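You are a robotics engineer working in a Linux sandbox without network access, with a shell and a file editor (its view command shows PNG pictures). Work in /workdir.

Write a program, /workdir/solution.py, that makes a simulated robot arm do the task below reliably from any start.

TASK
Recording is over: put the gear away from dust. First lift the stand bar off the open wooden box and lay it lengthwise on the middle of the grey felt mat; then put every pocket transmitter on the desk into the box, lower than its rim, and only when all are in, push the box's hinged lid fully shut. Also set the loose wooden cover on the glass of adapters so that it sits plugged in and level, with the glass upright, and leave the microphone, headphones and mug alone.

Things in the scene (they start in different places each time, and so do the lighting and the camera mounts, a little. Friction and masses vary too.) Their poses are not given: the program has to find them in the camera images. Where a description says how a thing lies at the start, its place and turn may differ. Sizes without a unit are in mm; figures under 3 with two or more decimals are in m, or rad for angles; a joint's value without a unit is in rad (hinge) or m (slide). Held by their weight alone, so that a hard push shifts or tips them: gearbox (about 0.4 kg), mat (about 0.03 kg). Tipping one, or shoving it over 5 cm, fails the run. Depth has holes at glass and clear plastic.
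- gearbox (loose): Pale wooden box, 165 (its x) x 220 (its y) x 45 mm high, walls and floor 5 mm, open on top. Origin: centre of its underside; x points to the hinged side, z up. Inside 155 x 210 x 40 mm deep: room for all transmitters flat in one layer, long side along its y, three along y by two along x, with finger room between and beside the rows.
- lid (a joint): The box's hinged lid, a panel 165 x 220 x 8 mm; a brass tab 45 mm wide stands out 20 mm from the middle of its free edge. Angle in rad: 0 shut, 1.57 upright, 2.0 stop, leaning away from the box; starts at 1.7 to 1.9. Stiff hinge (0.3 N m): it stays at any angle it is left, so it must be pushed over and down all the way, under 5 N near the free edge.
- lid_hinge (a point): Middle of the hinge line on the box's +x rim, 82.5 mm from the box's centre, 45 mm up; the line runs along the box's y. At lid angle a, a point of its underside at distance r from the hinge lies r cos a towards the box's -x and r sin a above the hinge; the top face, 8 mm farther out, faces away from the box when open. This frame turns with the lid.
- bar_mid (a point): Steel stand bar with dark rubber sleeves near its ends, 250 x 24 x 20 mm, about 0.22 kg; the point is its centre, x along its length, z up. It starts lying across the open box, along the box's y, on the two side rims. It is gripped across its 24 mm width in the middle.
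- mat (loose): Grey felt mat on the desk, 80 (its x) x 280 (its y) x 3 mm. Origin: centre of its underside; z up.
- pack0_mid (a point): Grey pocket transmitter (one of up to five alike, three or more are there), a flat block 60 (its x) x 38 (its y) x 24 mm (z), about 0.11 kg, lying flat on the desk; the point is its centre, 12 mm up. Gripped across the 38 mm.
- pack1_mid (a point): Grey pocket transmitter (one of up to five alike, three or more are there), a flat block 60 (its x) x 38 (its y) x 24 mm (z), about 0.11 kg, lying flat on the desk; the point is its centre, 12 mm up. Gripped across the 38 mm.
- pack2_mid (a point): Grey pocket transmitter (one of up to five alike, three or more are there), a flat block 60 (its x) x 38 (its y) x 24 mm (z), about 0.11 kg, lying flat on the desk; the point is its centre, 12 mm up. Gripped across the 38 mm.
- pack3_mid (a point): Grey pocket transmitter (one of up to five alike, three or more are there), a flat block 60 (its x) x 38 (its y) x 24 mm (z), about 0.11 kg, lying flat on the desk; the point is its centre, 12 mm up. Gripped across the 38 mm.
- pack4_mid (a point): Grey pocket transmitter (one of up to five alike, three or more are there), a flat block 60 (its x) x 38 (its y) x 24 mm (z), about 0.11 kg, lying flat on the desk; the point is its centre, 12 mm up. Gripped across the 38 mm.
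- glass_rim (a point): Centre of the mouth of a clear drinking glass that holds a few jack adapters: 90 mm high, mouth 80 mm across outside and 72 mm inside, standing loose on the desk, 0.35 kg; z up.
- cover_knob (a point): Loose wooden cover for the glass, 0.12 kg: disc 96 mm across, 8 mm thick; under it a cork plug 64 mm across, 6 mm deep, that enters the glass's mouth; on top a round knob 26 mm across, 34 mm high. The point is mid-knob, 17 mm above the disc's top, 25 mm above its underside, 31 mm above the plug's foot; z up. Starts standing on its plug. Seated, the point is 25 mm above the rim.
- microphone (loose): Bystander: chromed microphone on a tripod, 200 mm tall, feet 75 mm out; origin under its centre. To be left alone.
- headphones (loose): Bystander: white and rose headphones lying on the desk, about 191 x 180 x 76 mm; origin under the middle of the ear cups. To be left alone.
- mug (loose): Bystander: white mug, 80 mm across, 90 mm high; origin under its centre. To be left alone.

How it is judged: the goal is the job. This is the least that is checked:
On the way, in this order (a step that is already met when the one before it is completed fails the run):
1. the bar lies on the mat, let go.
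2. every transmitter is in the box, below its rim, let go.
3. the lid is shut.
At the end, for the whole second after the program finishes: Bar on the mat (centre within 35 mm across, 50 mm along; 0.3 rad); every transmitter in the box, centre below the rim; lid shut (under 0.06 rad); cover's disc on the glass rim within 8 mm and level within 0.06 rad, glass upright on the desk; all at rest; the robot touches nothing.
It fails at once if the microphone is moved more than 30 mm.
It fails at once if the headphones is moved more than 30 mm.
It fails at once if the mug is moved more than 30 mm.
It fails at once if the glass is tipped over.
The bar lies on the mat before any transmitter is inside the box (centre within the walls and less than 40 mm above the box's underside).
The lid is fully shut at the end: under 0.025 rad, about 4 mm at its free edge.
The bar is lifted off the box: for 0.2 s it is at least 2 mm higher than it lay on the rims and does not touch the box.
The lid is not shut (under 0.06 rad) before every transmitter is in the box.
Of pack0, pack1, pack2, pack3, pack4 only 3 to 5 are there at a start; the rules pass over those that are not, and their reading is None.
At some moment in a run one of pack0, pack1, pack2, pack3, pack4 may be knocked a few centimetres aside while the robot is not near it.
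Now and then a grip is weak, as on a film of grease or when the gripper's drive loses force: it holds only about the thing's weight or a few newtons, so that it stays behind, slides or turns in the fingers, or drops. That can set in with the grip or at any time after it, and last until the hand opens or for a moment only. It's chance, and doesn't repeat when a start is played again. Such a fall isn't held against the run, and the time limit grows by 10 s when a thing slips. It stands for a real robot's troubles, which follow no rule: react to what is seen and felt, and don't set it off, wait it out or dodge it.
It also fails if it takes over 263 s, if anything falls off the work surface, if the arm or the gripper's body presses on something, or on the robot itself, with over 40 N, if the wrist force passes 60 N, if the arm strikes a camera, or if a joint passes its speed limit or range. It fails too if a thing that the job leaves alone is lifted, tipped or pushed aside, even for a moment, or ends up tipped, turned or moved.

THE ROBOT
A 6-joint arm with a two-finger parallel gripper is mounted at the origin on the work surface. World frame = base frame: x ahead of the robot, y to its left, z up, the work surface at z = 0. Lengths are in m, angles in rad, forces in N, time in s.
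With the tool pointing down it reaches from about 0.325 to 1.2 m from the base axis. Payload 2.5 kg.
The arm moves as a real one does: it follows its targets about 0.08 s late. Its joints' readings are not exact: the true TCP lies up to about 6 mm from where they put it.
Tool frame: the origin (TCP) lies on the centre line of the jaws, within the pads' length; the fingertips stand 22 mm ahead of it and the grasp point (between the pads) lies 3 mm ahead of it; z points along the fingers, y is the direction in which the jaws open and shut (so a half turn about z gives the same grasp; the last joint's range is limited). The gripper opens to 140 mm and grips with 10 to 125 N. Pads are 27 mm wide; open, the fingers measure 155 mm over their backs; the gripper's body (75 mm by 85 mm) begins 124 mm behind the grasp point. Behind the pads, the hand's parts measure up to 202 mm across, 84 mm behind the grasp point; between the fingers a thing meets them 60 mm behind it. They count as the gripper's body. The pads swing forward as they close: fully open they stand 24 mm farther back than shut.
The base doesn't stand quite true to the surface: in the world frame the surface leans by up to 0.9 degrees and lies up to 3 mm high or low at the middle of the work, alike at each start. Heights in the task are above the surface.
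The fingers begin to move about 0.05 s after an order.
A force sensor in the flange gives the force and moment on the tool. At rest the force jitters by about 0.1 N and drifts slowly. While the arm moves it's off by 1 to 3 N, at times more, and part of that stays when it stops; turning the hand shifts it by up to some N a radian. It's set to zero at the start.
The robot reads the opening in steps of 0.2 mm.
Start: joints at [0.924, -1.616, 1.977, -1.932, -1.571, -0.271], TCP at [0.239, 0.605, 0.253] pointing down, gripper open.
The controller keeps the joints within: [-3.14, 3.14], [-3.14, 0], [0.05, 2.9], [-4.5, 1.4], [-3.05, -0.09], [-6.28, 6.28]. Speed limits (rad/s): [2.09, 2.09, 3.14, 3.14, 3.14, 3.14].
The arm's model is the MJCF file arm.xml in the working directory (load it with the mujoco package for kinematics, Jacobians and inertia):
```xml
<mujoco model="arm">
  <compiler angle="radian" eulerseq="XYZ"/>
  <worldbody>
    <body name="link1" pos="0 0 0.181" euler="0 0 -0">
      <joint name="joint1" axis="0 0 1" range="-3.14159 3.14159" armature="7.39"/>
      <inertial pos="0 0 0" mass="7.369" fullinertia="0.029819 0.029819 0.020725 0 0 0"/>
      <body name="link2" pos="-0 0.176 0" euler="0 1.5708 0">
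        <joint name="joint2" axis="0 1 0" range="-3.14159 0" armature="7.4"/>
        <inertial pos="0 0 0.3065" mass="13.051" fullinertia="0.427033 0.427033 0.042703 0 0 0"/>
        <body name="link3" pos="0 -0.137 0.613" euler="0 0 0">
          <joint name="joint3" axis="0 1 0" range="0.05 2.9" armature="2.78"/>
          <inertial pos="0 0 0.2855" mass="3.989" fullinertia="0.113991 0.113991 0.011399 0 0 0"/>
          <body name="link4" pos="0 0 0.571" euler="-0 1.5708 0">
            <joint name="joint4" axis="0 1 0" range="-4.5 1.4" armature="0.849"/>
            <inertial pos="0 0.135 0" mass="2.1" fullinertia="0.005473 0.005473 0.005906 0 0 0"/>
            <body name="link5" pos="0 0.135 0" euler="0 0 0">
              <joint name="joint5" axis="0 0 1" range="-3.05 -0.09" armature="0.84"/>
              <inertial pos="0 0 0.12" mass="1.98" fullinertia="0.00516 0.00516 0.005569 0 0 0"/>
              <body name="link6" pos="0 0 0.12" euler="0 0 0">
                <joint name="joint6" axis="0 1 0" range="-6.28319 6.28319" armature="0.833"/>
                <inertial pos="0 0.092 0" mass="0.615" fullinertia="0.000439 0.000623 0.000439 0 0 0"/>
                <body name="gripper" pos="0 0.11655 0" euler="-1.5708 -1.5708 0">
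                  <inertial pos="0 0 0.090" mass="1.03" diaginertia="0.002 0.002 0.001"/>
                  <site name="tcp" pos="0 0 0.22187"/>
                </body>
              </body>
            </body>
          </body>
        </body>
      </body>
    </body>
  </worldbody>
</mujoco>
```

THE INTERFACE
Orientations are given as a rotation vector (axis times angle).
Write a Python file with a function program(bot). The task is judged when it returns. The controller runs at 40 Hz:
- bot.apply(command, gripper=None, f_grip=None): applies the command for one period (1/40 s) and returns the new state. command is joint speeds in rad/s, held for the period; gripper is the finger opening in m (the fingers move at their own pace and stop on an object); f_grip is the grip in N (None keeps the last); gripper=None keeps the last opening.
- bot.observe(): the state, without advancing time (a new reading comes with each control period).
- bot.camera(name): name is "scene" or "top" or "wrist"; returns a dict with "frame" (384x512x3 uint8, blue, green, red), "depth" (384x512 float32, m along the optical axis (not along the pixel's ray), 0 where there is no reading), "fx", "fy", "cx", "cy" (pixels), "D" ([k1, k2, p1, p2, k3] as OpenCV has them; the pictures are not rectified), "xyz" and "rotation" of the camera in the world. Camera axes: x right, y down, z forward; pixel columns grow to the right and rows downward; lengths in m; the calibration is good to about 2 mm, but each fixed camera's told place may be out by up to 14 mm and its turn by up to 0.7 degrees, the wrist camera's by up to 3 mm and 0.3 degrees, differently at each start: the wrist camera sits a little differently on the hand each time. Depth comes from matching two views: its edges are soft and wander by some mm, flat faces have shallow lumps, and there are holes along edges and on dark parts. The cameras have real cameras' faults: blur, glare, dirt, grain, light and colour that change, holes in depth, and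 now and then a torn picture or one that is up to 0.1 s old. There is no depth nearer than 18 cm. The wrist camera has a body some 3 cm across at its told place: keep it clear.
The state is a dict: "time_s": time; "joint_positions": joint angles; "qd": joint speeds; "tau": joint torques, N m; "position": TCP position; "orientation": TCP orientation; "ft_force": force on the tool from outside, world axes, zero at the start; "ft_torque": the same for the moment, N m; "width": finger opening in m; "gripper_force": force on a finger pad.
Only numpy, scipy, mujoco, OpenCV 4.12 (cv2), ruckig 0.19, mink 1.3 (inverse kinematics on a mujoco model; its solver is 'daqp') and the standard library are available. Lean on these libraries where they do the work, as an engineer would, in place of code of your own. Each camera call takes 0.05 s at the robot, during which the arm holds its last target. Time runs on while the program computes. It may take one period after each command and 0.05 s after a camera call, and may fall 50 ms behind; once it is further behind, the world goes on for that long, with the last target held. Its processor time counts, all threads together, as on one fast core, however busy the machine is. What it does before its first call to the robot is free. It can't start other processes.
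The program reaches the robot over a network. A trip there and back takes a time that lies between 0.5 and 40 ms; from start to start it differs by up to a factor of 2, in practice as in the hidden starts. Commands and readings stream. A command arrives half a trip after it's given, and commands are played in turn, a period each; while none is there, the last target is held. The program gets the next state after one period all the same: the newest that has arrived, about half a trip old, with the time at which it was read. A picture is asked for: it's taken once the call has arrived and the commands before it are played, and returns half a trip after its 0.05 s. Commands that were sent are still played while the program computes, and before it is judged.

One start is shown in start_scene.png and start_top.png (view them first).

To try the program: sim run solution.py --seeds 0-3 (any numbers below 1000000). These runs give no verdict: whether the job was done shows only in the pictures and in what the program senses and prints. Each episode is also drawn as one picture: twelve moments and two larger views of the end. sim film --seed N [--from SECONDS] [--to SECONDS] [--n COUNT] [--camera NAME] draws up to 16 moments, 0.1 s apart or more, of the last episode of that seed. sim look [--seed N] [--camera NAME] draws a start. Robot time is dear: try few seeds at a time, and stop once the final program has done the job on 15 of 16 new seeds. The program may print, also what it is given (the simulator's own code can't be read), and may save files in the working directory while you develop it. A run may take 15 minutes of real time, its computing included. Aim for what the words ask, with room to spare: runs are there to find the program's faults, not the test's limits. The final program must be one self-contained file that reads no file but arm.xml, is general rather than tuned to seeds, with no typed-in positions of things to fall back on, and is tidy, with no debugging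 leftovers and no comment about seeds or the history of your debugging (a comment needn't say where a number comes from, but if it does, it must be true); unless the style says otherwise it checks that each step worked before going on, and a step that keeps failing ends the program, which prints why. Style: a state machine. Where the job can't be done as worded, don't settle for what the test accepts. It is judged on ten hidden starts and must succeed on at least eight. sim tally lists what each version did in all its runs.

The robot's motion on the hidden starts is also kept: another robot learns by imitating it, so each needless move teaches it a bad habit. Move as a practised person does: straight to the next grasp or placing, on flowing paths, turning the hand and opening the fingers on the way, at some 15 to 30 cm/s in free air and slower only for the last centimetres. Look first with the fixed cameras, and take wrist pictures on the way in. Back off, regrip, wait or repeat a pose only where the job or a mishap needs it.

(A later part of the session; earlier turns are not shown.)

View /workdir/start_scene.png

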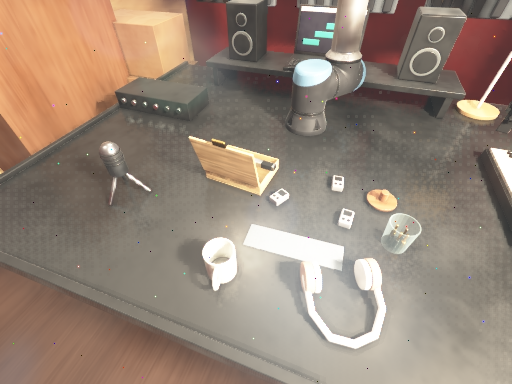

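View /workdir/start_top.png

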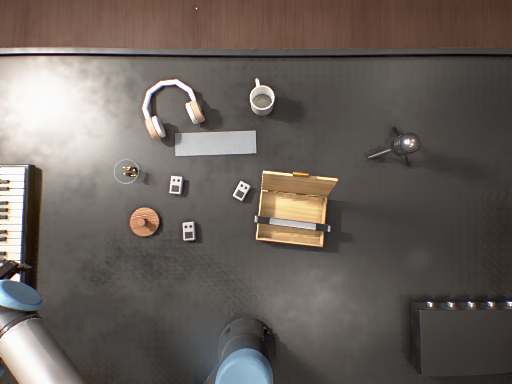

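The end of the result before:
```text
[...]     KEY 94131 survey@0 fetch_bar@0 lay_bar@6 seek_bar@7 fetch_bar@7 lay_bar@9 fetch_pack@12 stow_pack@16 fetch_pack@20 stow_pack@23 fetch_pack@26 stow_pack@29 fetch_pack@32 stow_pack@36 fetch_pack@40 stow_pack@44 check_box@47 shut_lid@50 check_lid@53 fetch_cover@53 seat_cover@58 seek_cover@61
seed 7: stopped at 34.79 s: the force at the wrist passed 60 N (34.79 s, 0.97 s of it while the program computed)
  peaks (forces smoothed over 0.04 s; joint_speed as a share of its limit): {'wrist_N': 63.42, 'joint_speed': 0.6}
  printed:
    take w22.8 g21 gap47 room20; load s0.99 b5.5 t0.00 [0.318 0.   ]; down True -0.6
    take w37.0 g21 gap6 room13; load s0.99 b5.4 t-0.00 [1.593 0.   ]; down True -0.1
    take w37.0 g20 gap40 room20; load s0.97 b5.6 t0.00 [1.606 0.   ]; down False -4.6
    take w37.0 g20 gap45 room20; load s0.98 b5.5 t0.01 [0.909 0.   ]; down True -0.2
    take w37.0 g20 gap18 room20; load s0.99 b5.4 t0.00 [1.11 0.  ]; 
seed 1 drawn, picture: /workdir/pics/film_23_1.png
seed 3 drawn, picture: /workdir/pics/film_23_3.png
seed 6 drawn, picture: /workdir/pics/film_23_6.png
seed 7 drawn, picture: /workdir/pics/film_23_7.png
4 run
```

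```bash
cd /workdir; sim film --seed 1 --from 30.5 --to 33.9 --n 8 --camera wrist; sim film --seed 7 --from 32.5 --to 34.8 --n 8 --camera wrist; ls -t pics | head -3
```

View /workdir/pics/film_23_1.png

View /workdir/pics/film_23_7.png

```text
picture: /workdir/pics/part_0_1.png
picture: /workdir/pics/part_1_7.png
part_1_7.png
part_0_1.png
film_23_7.png
```

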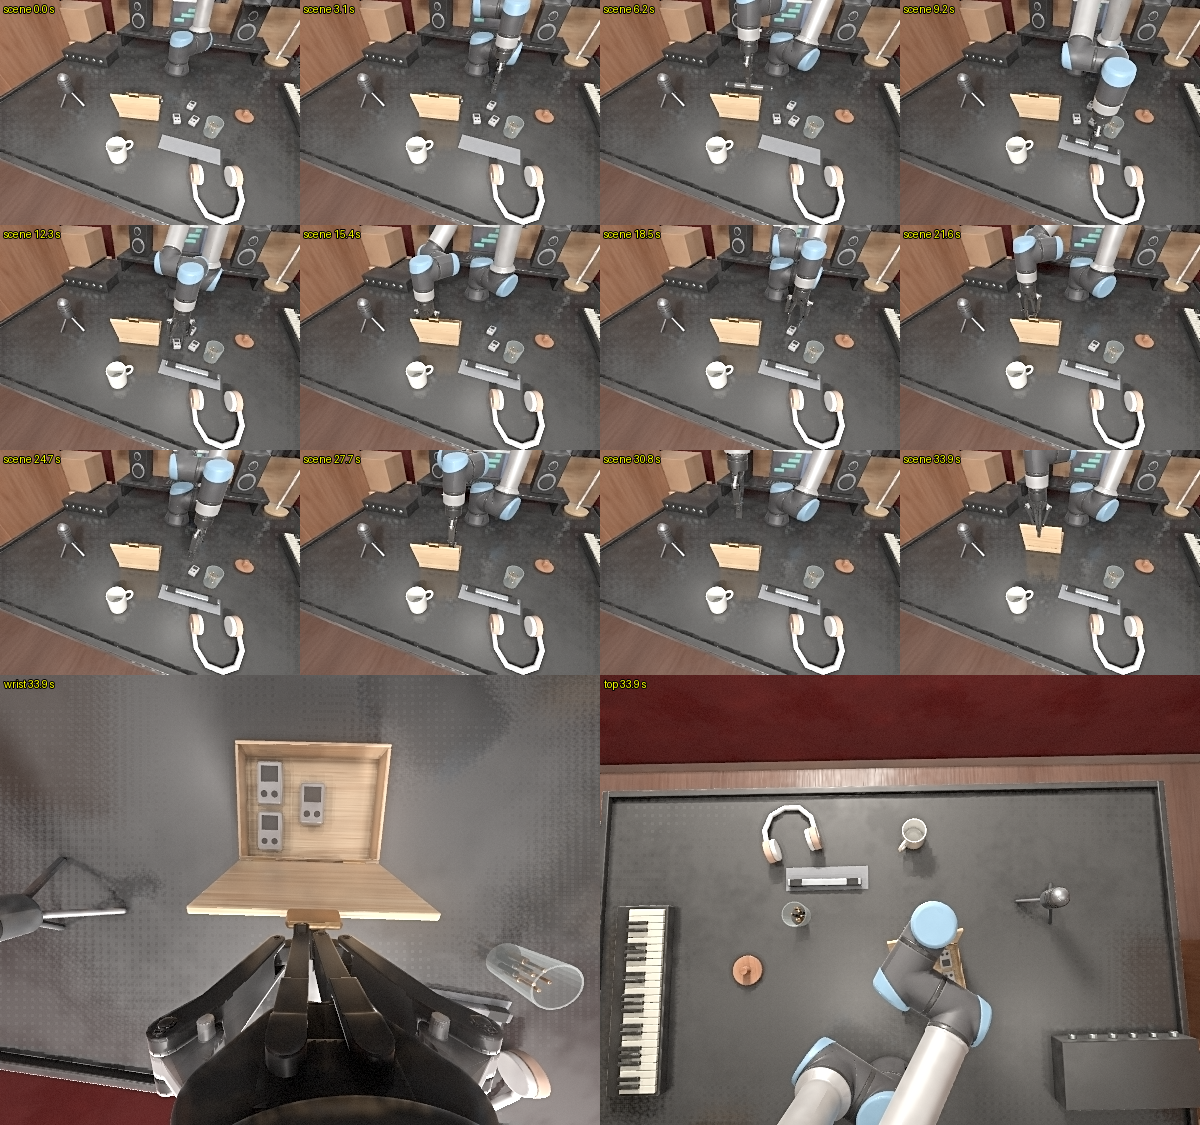

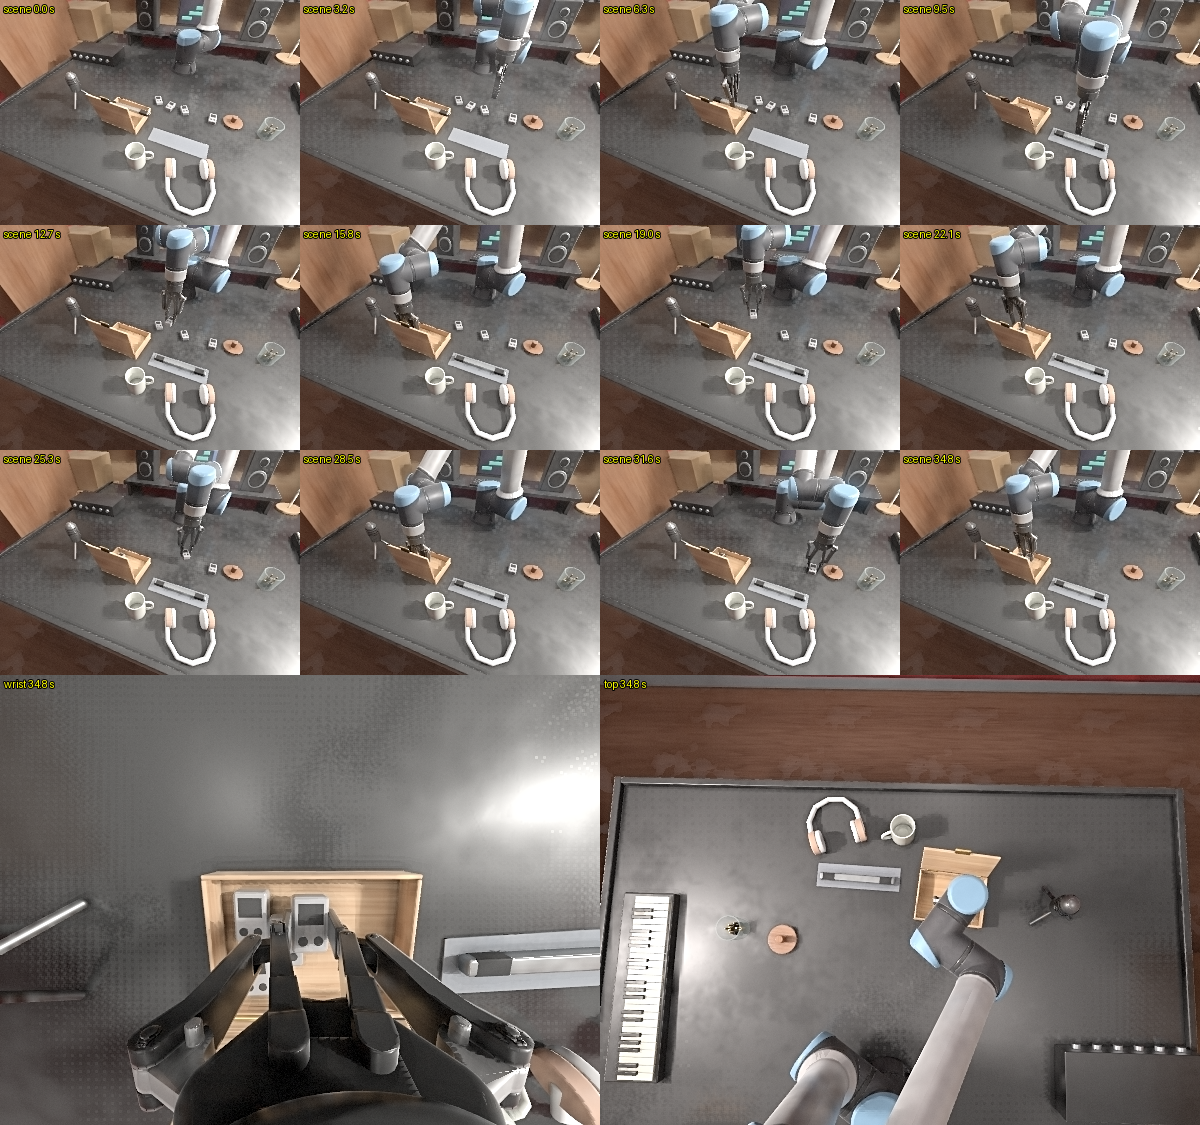

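View /workdir/pics/part_0_1.png

View /workdir/pics/part_1_7.png

```bash
cd /workdir; ls -lt data | head -5; python - <<'E'
import pickle,numpy as np
np.set_printoptions(precision=2,suppress=True)
for k in('85739','94131','02682'):
  d=pickle.load(open(f'data/run{k}.pkl','rb'))
  e=[e for e in d['ev'] if e[0]=='shut_lid'][0]; b=pickle.loads(e[4])['box']; print(k,b)
  L=[l for l in d['log'] if l[0]=='shut_lid']; f0=np.mean([l[3]['ft_force'] for l in L[15:25]],0); h=np.array([np.cos(b['yaw']),np.sin(b['yaw'])])
  for i in range(26,len(L)-3,4):
    s=L[i][3]; f=np.mean([l[3]['ft_force'] for l in L[i:i+4]],0)-f0; print('  x%.3f z%.3f Fx %.1f Fz %.1f'%((s['position'][:2]-b['xy'])@h,s['position'][2]-.022,f[:2]@h,f[2]))
E
```

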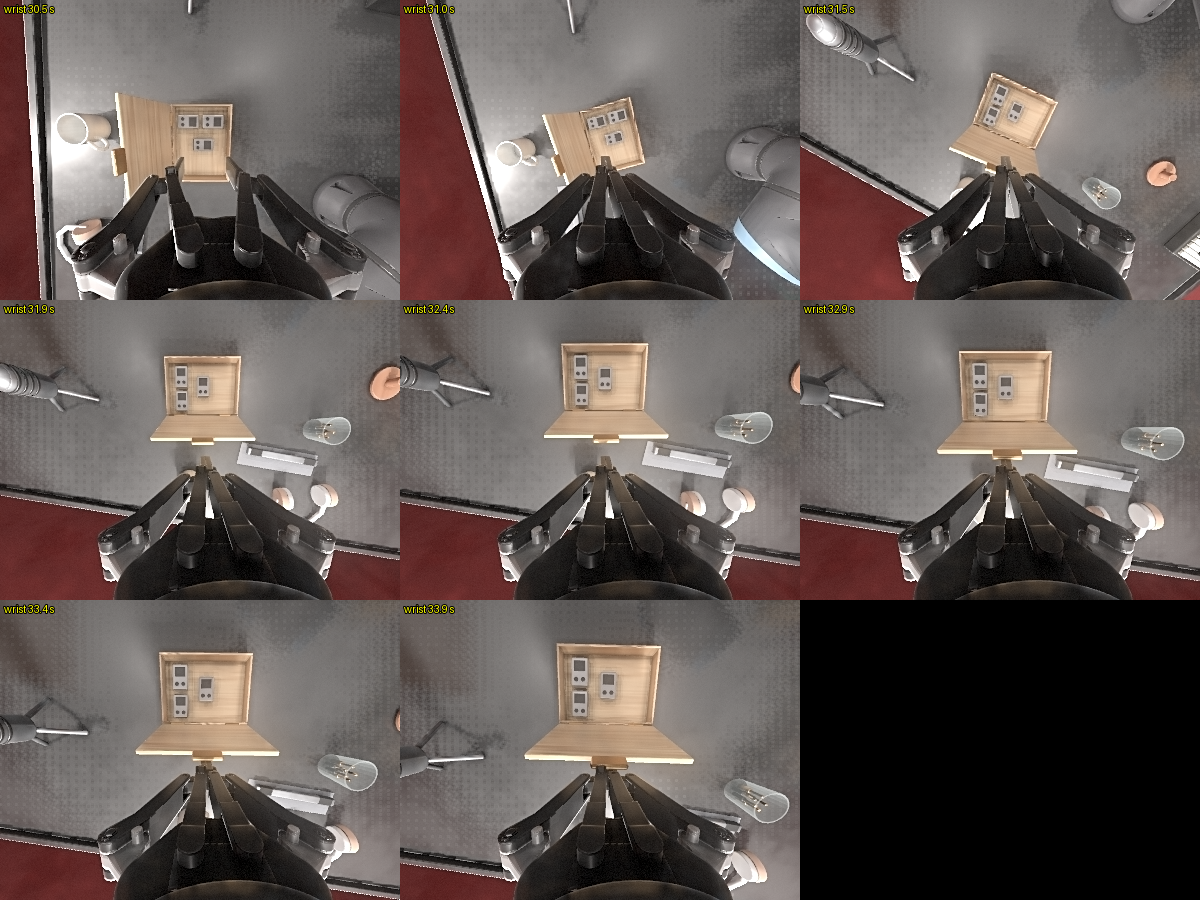

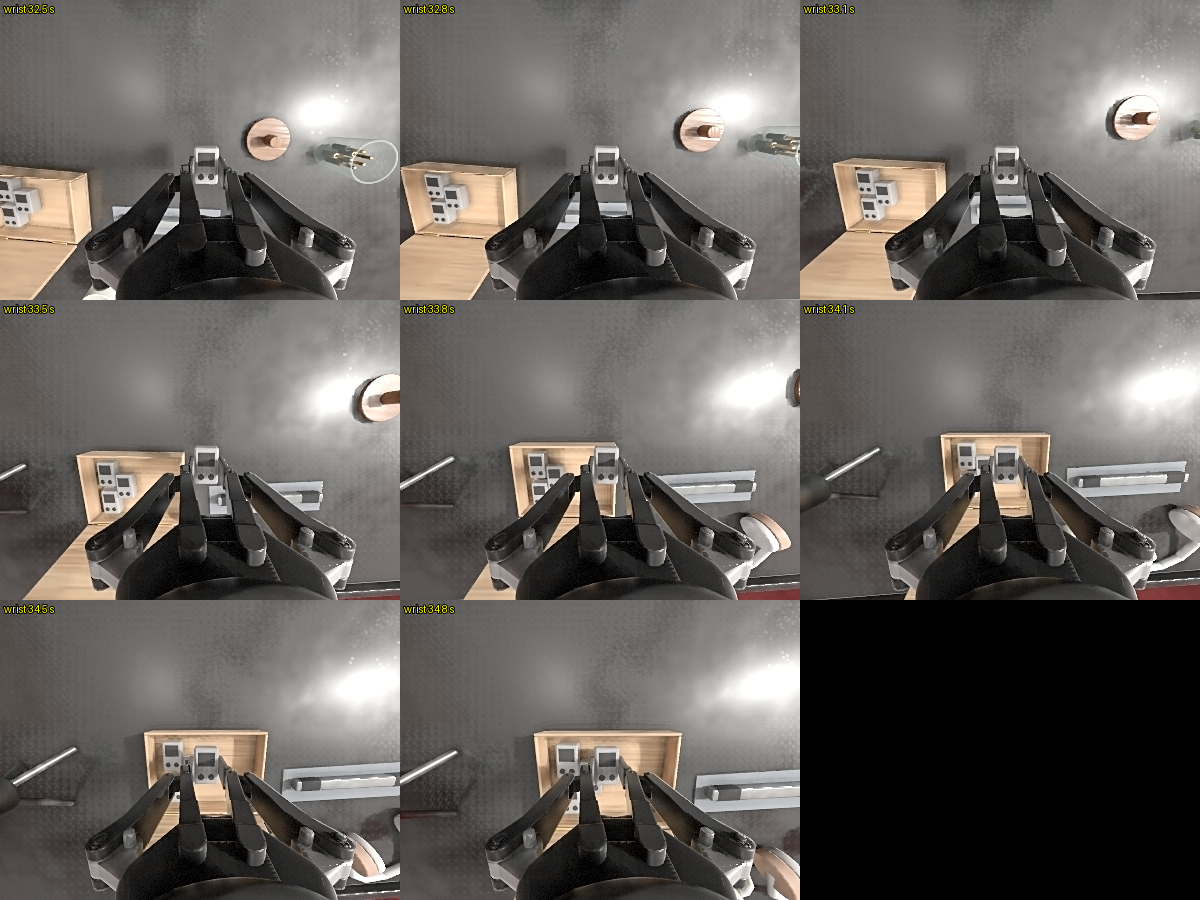

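```text
total 368732
-rw-r--r-- 1 agent agent 22049430 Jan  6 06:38 run94131.pkl
-rw-r--r-- 1 agent agent 53209178 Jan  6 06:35 run85739.pkl
-rw-r--r-- 1 agent agent 60109994 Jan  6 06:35 run02682.pkl
-rw-r--r-- 1 agent agent 48962716 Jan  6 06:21 run89621.pkl
85739 {'xy': array([ 0.38, -0.35]), 'yaw': np.float64(-0.18572983524474845), 'lid': np.float64(1.741097525847724)}
  x0.150 z0.194 Fx 1.1 Fz 0.3
  x0.140 z0.193 Fx 2.3 Fz 2.1
  x0.125 z0.194 Fx 2.5 Fz 3.1
  x0.109 z0.194 Fx 2.3 Fz 3.5
  x0.093 z0.194 Fx 2.5 Fz 3.7
  x0.077 z0.193 Fx 2.5 Fz 3.6
  x0.061 z0.190 Fx 1.8 Fz 4.4
  x0.046 z0.186 Fx 1.3 Fz 4.4
  x0.031 z0.179 Fx 1.0 Fz 4.8
  x0.017 z0.172 Fx 0.2 Fz 3.5
  x0.004 z0.163 Fx 0.4 Fz 3.5
  x-0.008 z0.152 Fx -0.6 Fz 3.9
  x-0.019 z0.141 Fx -1.3 Fz 3.6
  x-0.029 z0.128 Fx -1.0 Fz 2.8
  x-0.037 z0.114 Fx -1.3 Fz 2.8
  x-0.044 z0.100 Fx -1.3 Fz 3.0
  x-0.049 z0.085 Fx -1.0 Fz 2.0
  x-0.053 z0.070 Fx -0.1 Fz 1.0
  x-0.055 z0.060 Fx 0.4 Fz 0.9
  x-0.055 z0.056 Fx -0.3 Fz 1.7
  x-0.055 z0.055 Fx -0.6 Fz 1.7
  x-0.055 z0.054 Fx -1.8 Fz 6.7
94131 {'xy': array([ 0.54, -0.28]), 'yaw': np.float64(-0.04663964256710434), 'lid': np.float64(1.8321943809127215)}
  x0.158 z0.198 Fx 2.1 Fz 2.1
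  x0.144 z0.199 Fx 2.3 Fz 3.9
  x0.128 z0.199 Fx 1.8 Fz 3.6
  x0.112 z0.199 Fx 1.7 Fz 2.7
  x0.096 z0.199 Fx 1.2 Fz 3.8
  x0.080 z0.199 Fx 1.2 Fz 3.6
  x0.065 z0.196 Fx 0.8 Fz 3.2
  x0.049 z0.192 Fx 0.9 Fz 2.8
  x0.034 z0.186 Fx 0.0 Fz 3.4
  x0.020 z0.179 Fx -0.4 Fz 3.9
  x0.007 z0.170 Fx -0.4 Fz 2.7
  x-0.006 z0.160 Fx -0.7 Fz 3.3
  x-0.017 z0.148 Fx -0.2 Fz 3.5
  x-0.027 z0.136 Fx -1.0 Fz 3.4
  x-0.036 z0.122 Fx -1.1 Fz 3.3
  x-0.043 z0.108 Fx -1.9 Fz 2.9
  x-0.049 z0.093 Fx -1.3 Fz 2.3
  x-0.053 z0.078 Fx -1.7 Fz 1.3
  x-0.055 z0.066 Fx -1.5 Fz 0.7
  x-0.055 z0.061 Fx -1.4 Fz 1.5
  x-0.056 z0.060 Fx -1.2 Fz 1.9
  x-0.055 z0.058 Fx -1.5 Fz 2.1
  x-0.055 z0.057 Fx -1.5 Fz 1.6
  x-0.055 z0.056 Fx -1.4 Fz 1.9
  x-0.055 z0.055 Fx -1.6 Fz 1.6
  x-0.055 z0.054 Fx -1.5 Fz 1.6
  x-0.055 z0.052 Fx -5.2 Fz 14.5
02682 {'xy': array([ 0.56, -0.24]), 'yaw': np.float64(-0.16302935202270724), 'lid': np.float64(1.704978253547923)}
  x0.143 z0.199 Fx 1.3 Fz -0.0
  x0.133 z0.198 Fx 1.3 Fz 1.5
  x0.118 z0.199 Fx 2.5 Fz 2.6
  x0.102 z0.199 Fx 2.0 Fz 2.6
  x0.086 z0.199 Fx 2.2 Fz 2.9
  x0.071 z0.197 Fx 1.4 Fz 3.1
  x0.055 z0.193 Fx 1.1 Fz 3.5
  x0.040 z0.188 Fx 1.4 Fz 3.3
  x0.025 z0.181 Fx 1.1 Fz 3.4
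  x0.012 z0.173 Fx 0.9 Fz 2.9
  x-0.001 z0.163 Fx -0.3 Fz 3.4
  x-0.013 z0.152 Fx -0.1 Fz 3.1
  x-0.023 z0.140 Fx -0.2 Fz 3.3
  x-0.033 z0.127 Fx -0.6 Fz 3.5
  x-0.040 z0.113 Fx -0.8 Fz 2.9
  x-0.047 z0.098 Fx -0.8 Fz 2.3
  x-0.051 z0.083 Fx -1.4 Fz 1.8
  x-0.054 z0.070 Fx -1.4 Fz 0.8
  x-0.055 z0.062 Fx -0.8 Fz 1.3
  x-0.055 z0.060 Fx -0.9 Fz 1.5
  x-0.055 z0.059 Fx -1.1 Fz 1.4
  x-0.055 z0.058 Fx -0.6 Fz 1.4
  x-0.055 z0.056 Fx -0.9 Fz 1.4
  x-0.055 z0.055 Fx -1.4 Fz 1.5
  x-0.055 z0.054 Fx -1.4 Fz 1.2
  x-0.055 z0.053 Fx -3.3 Fz 11.1
```

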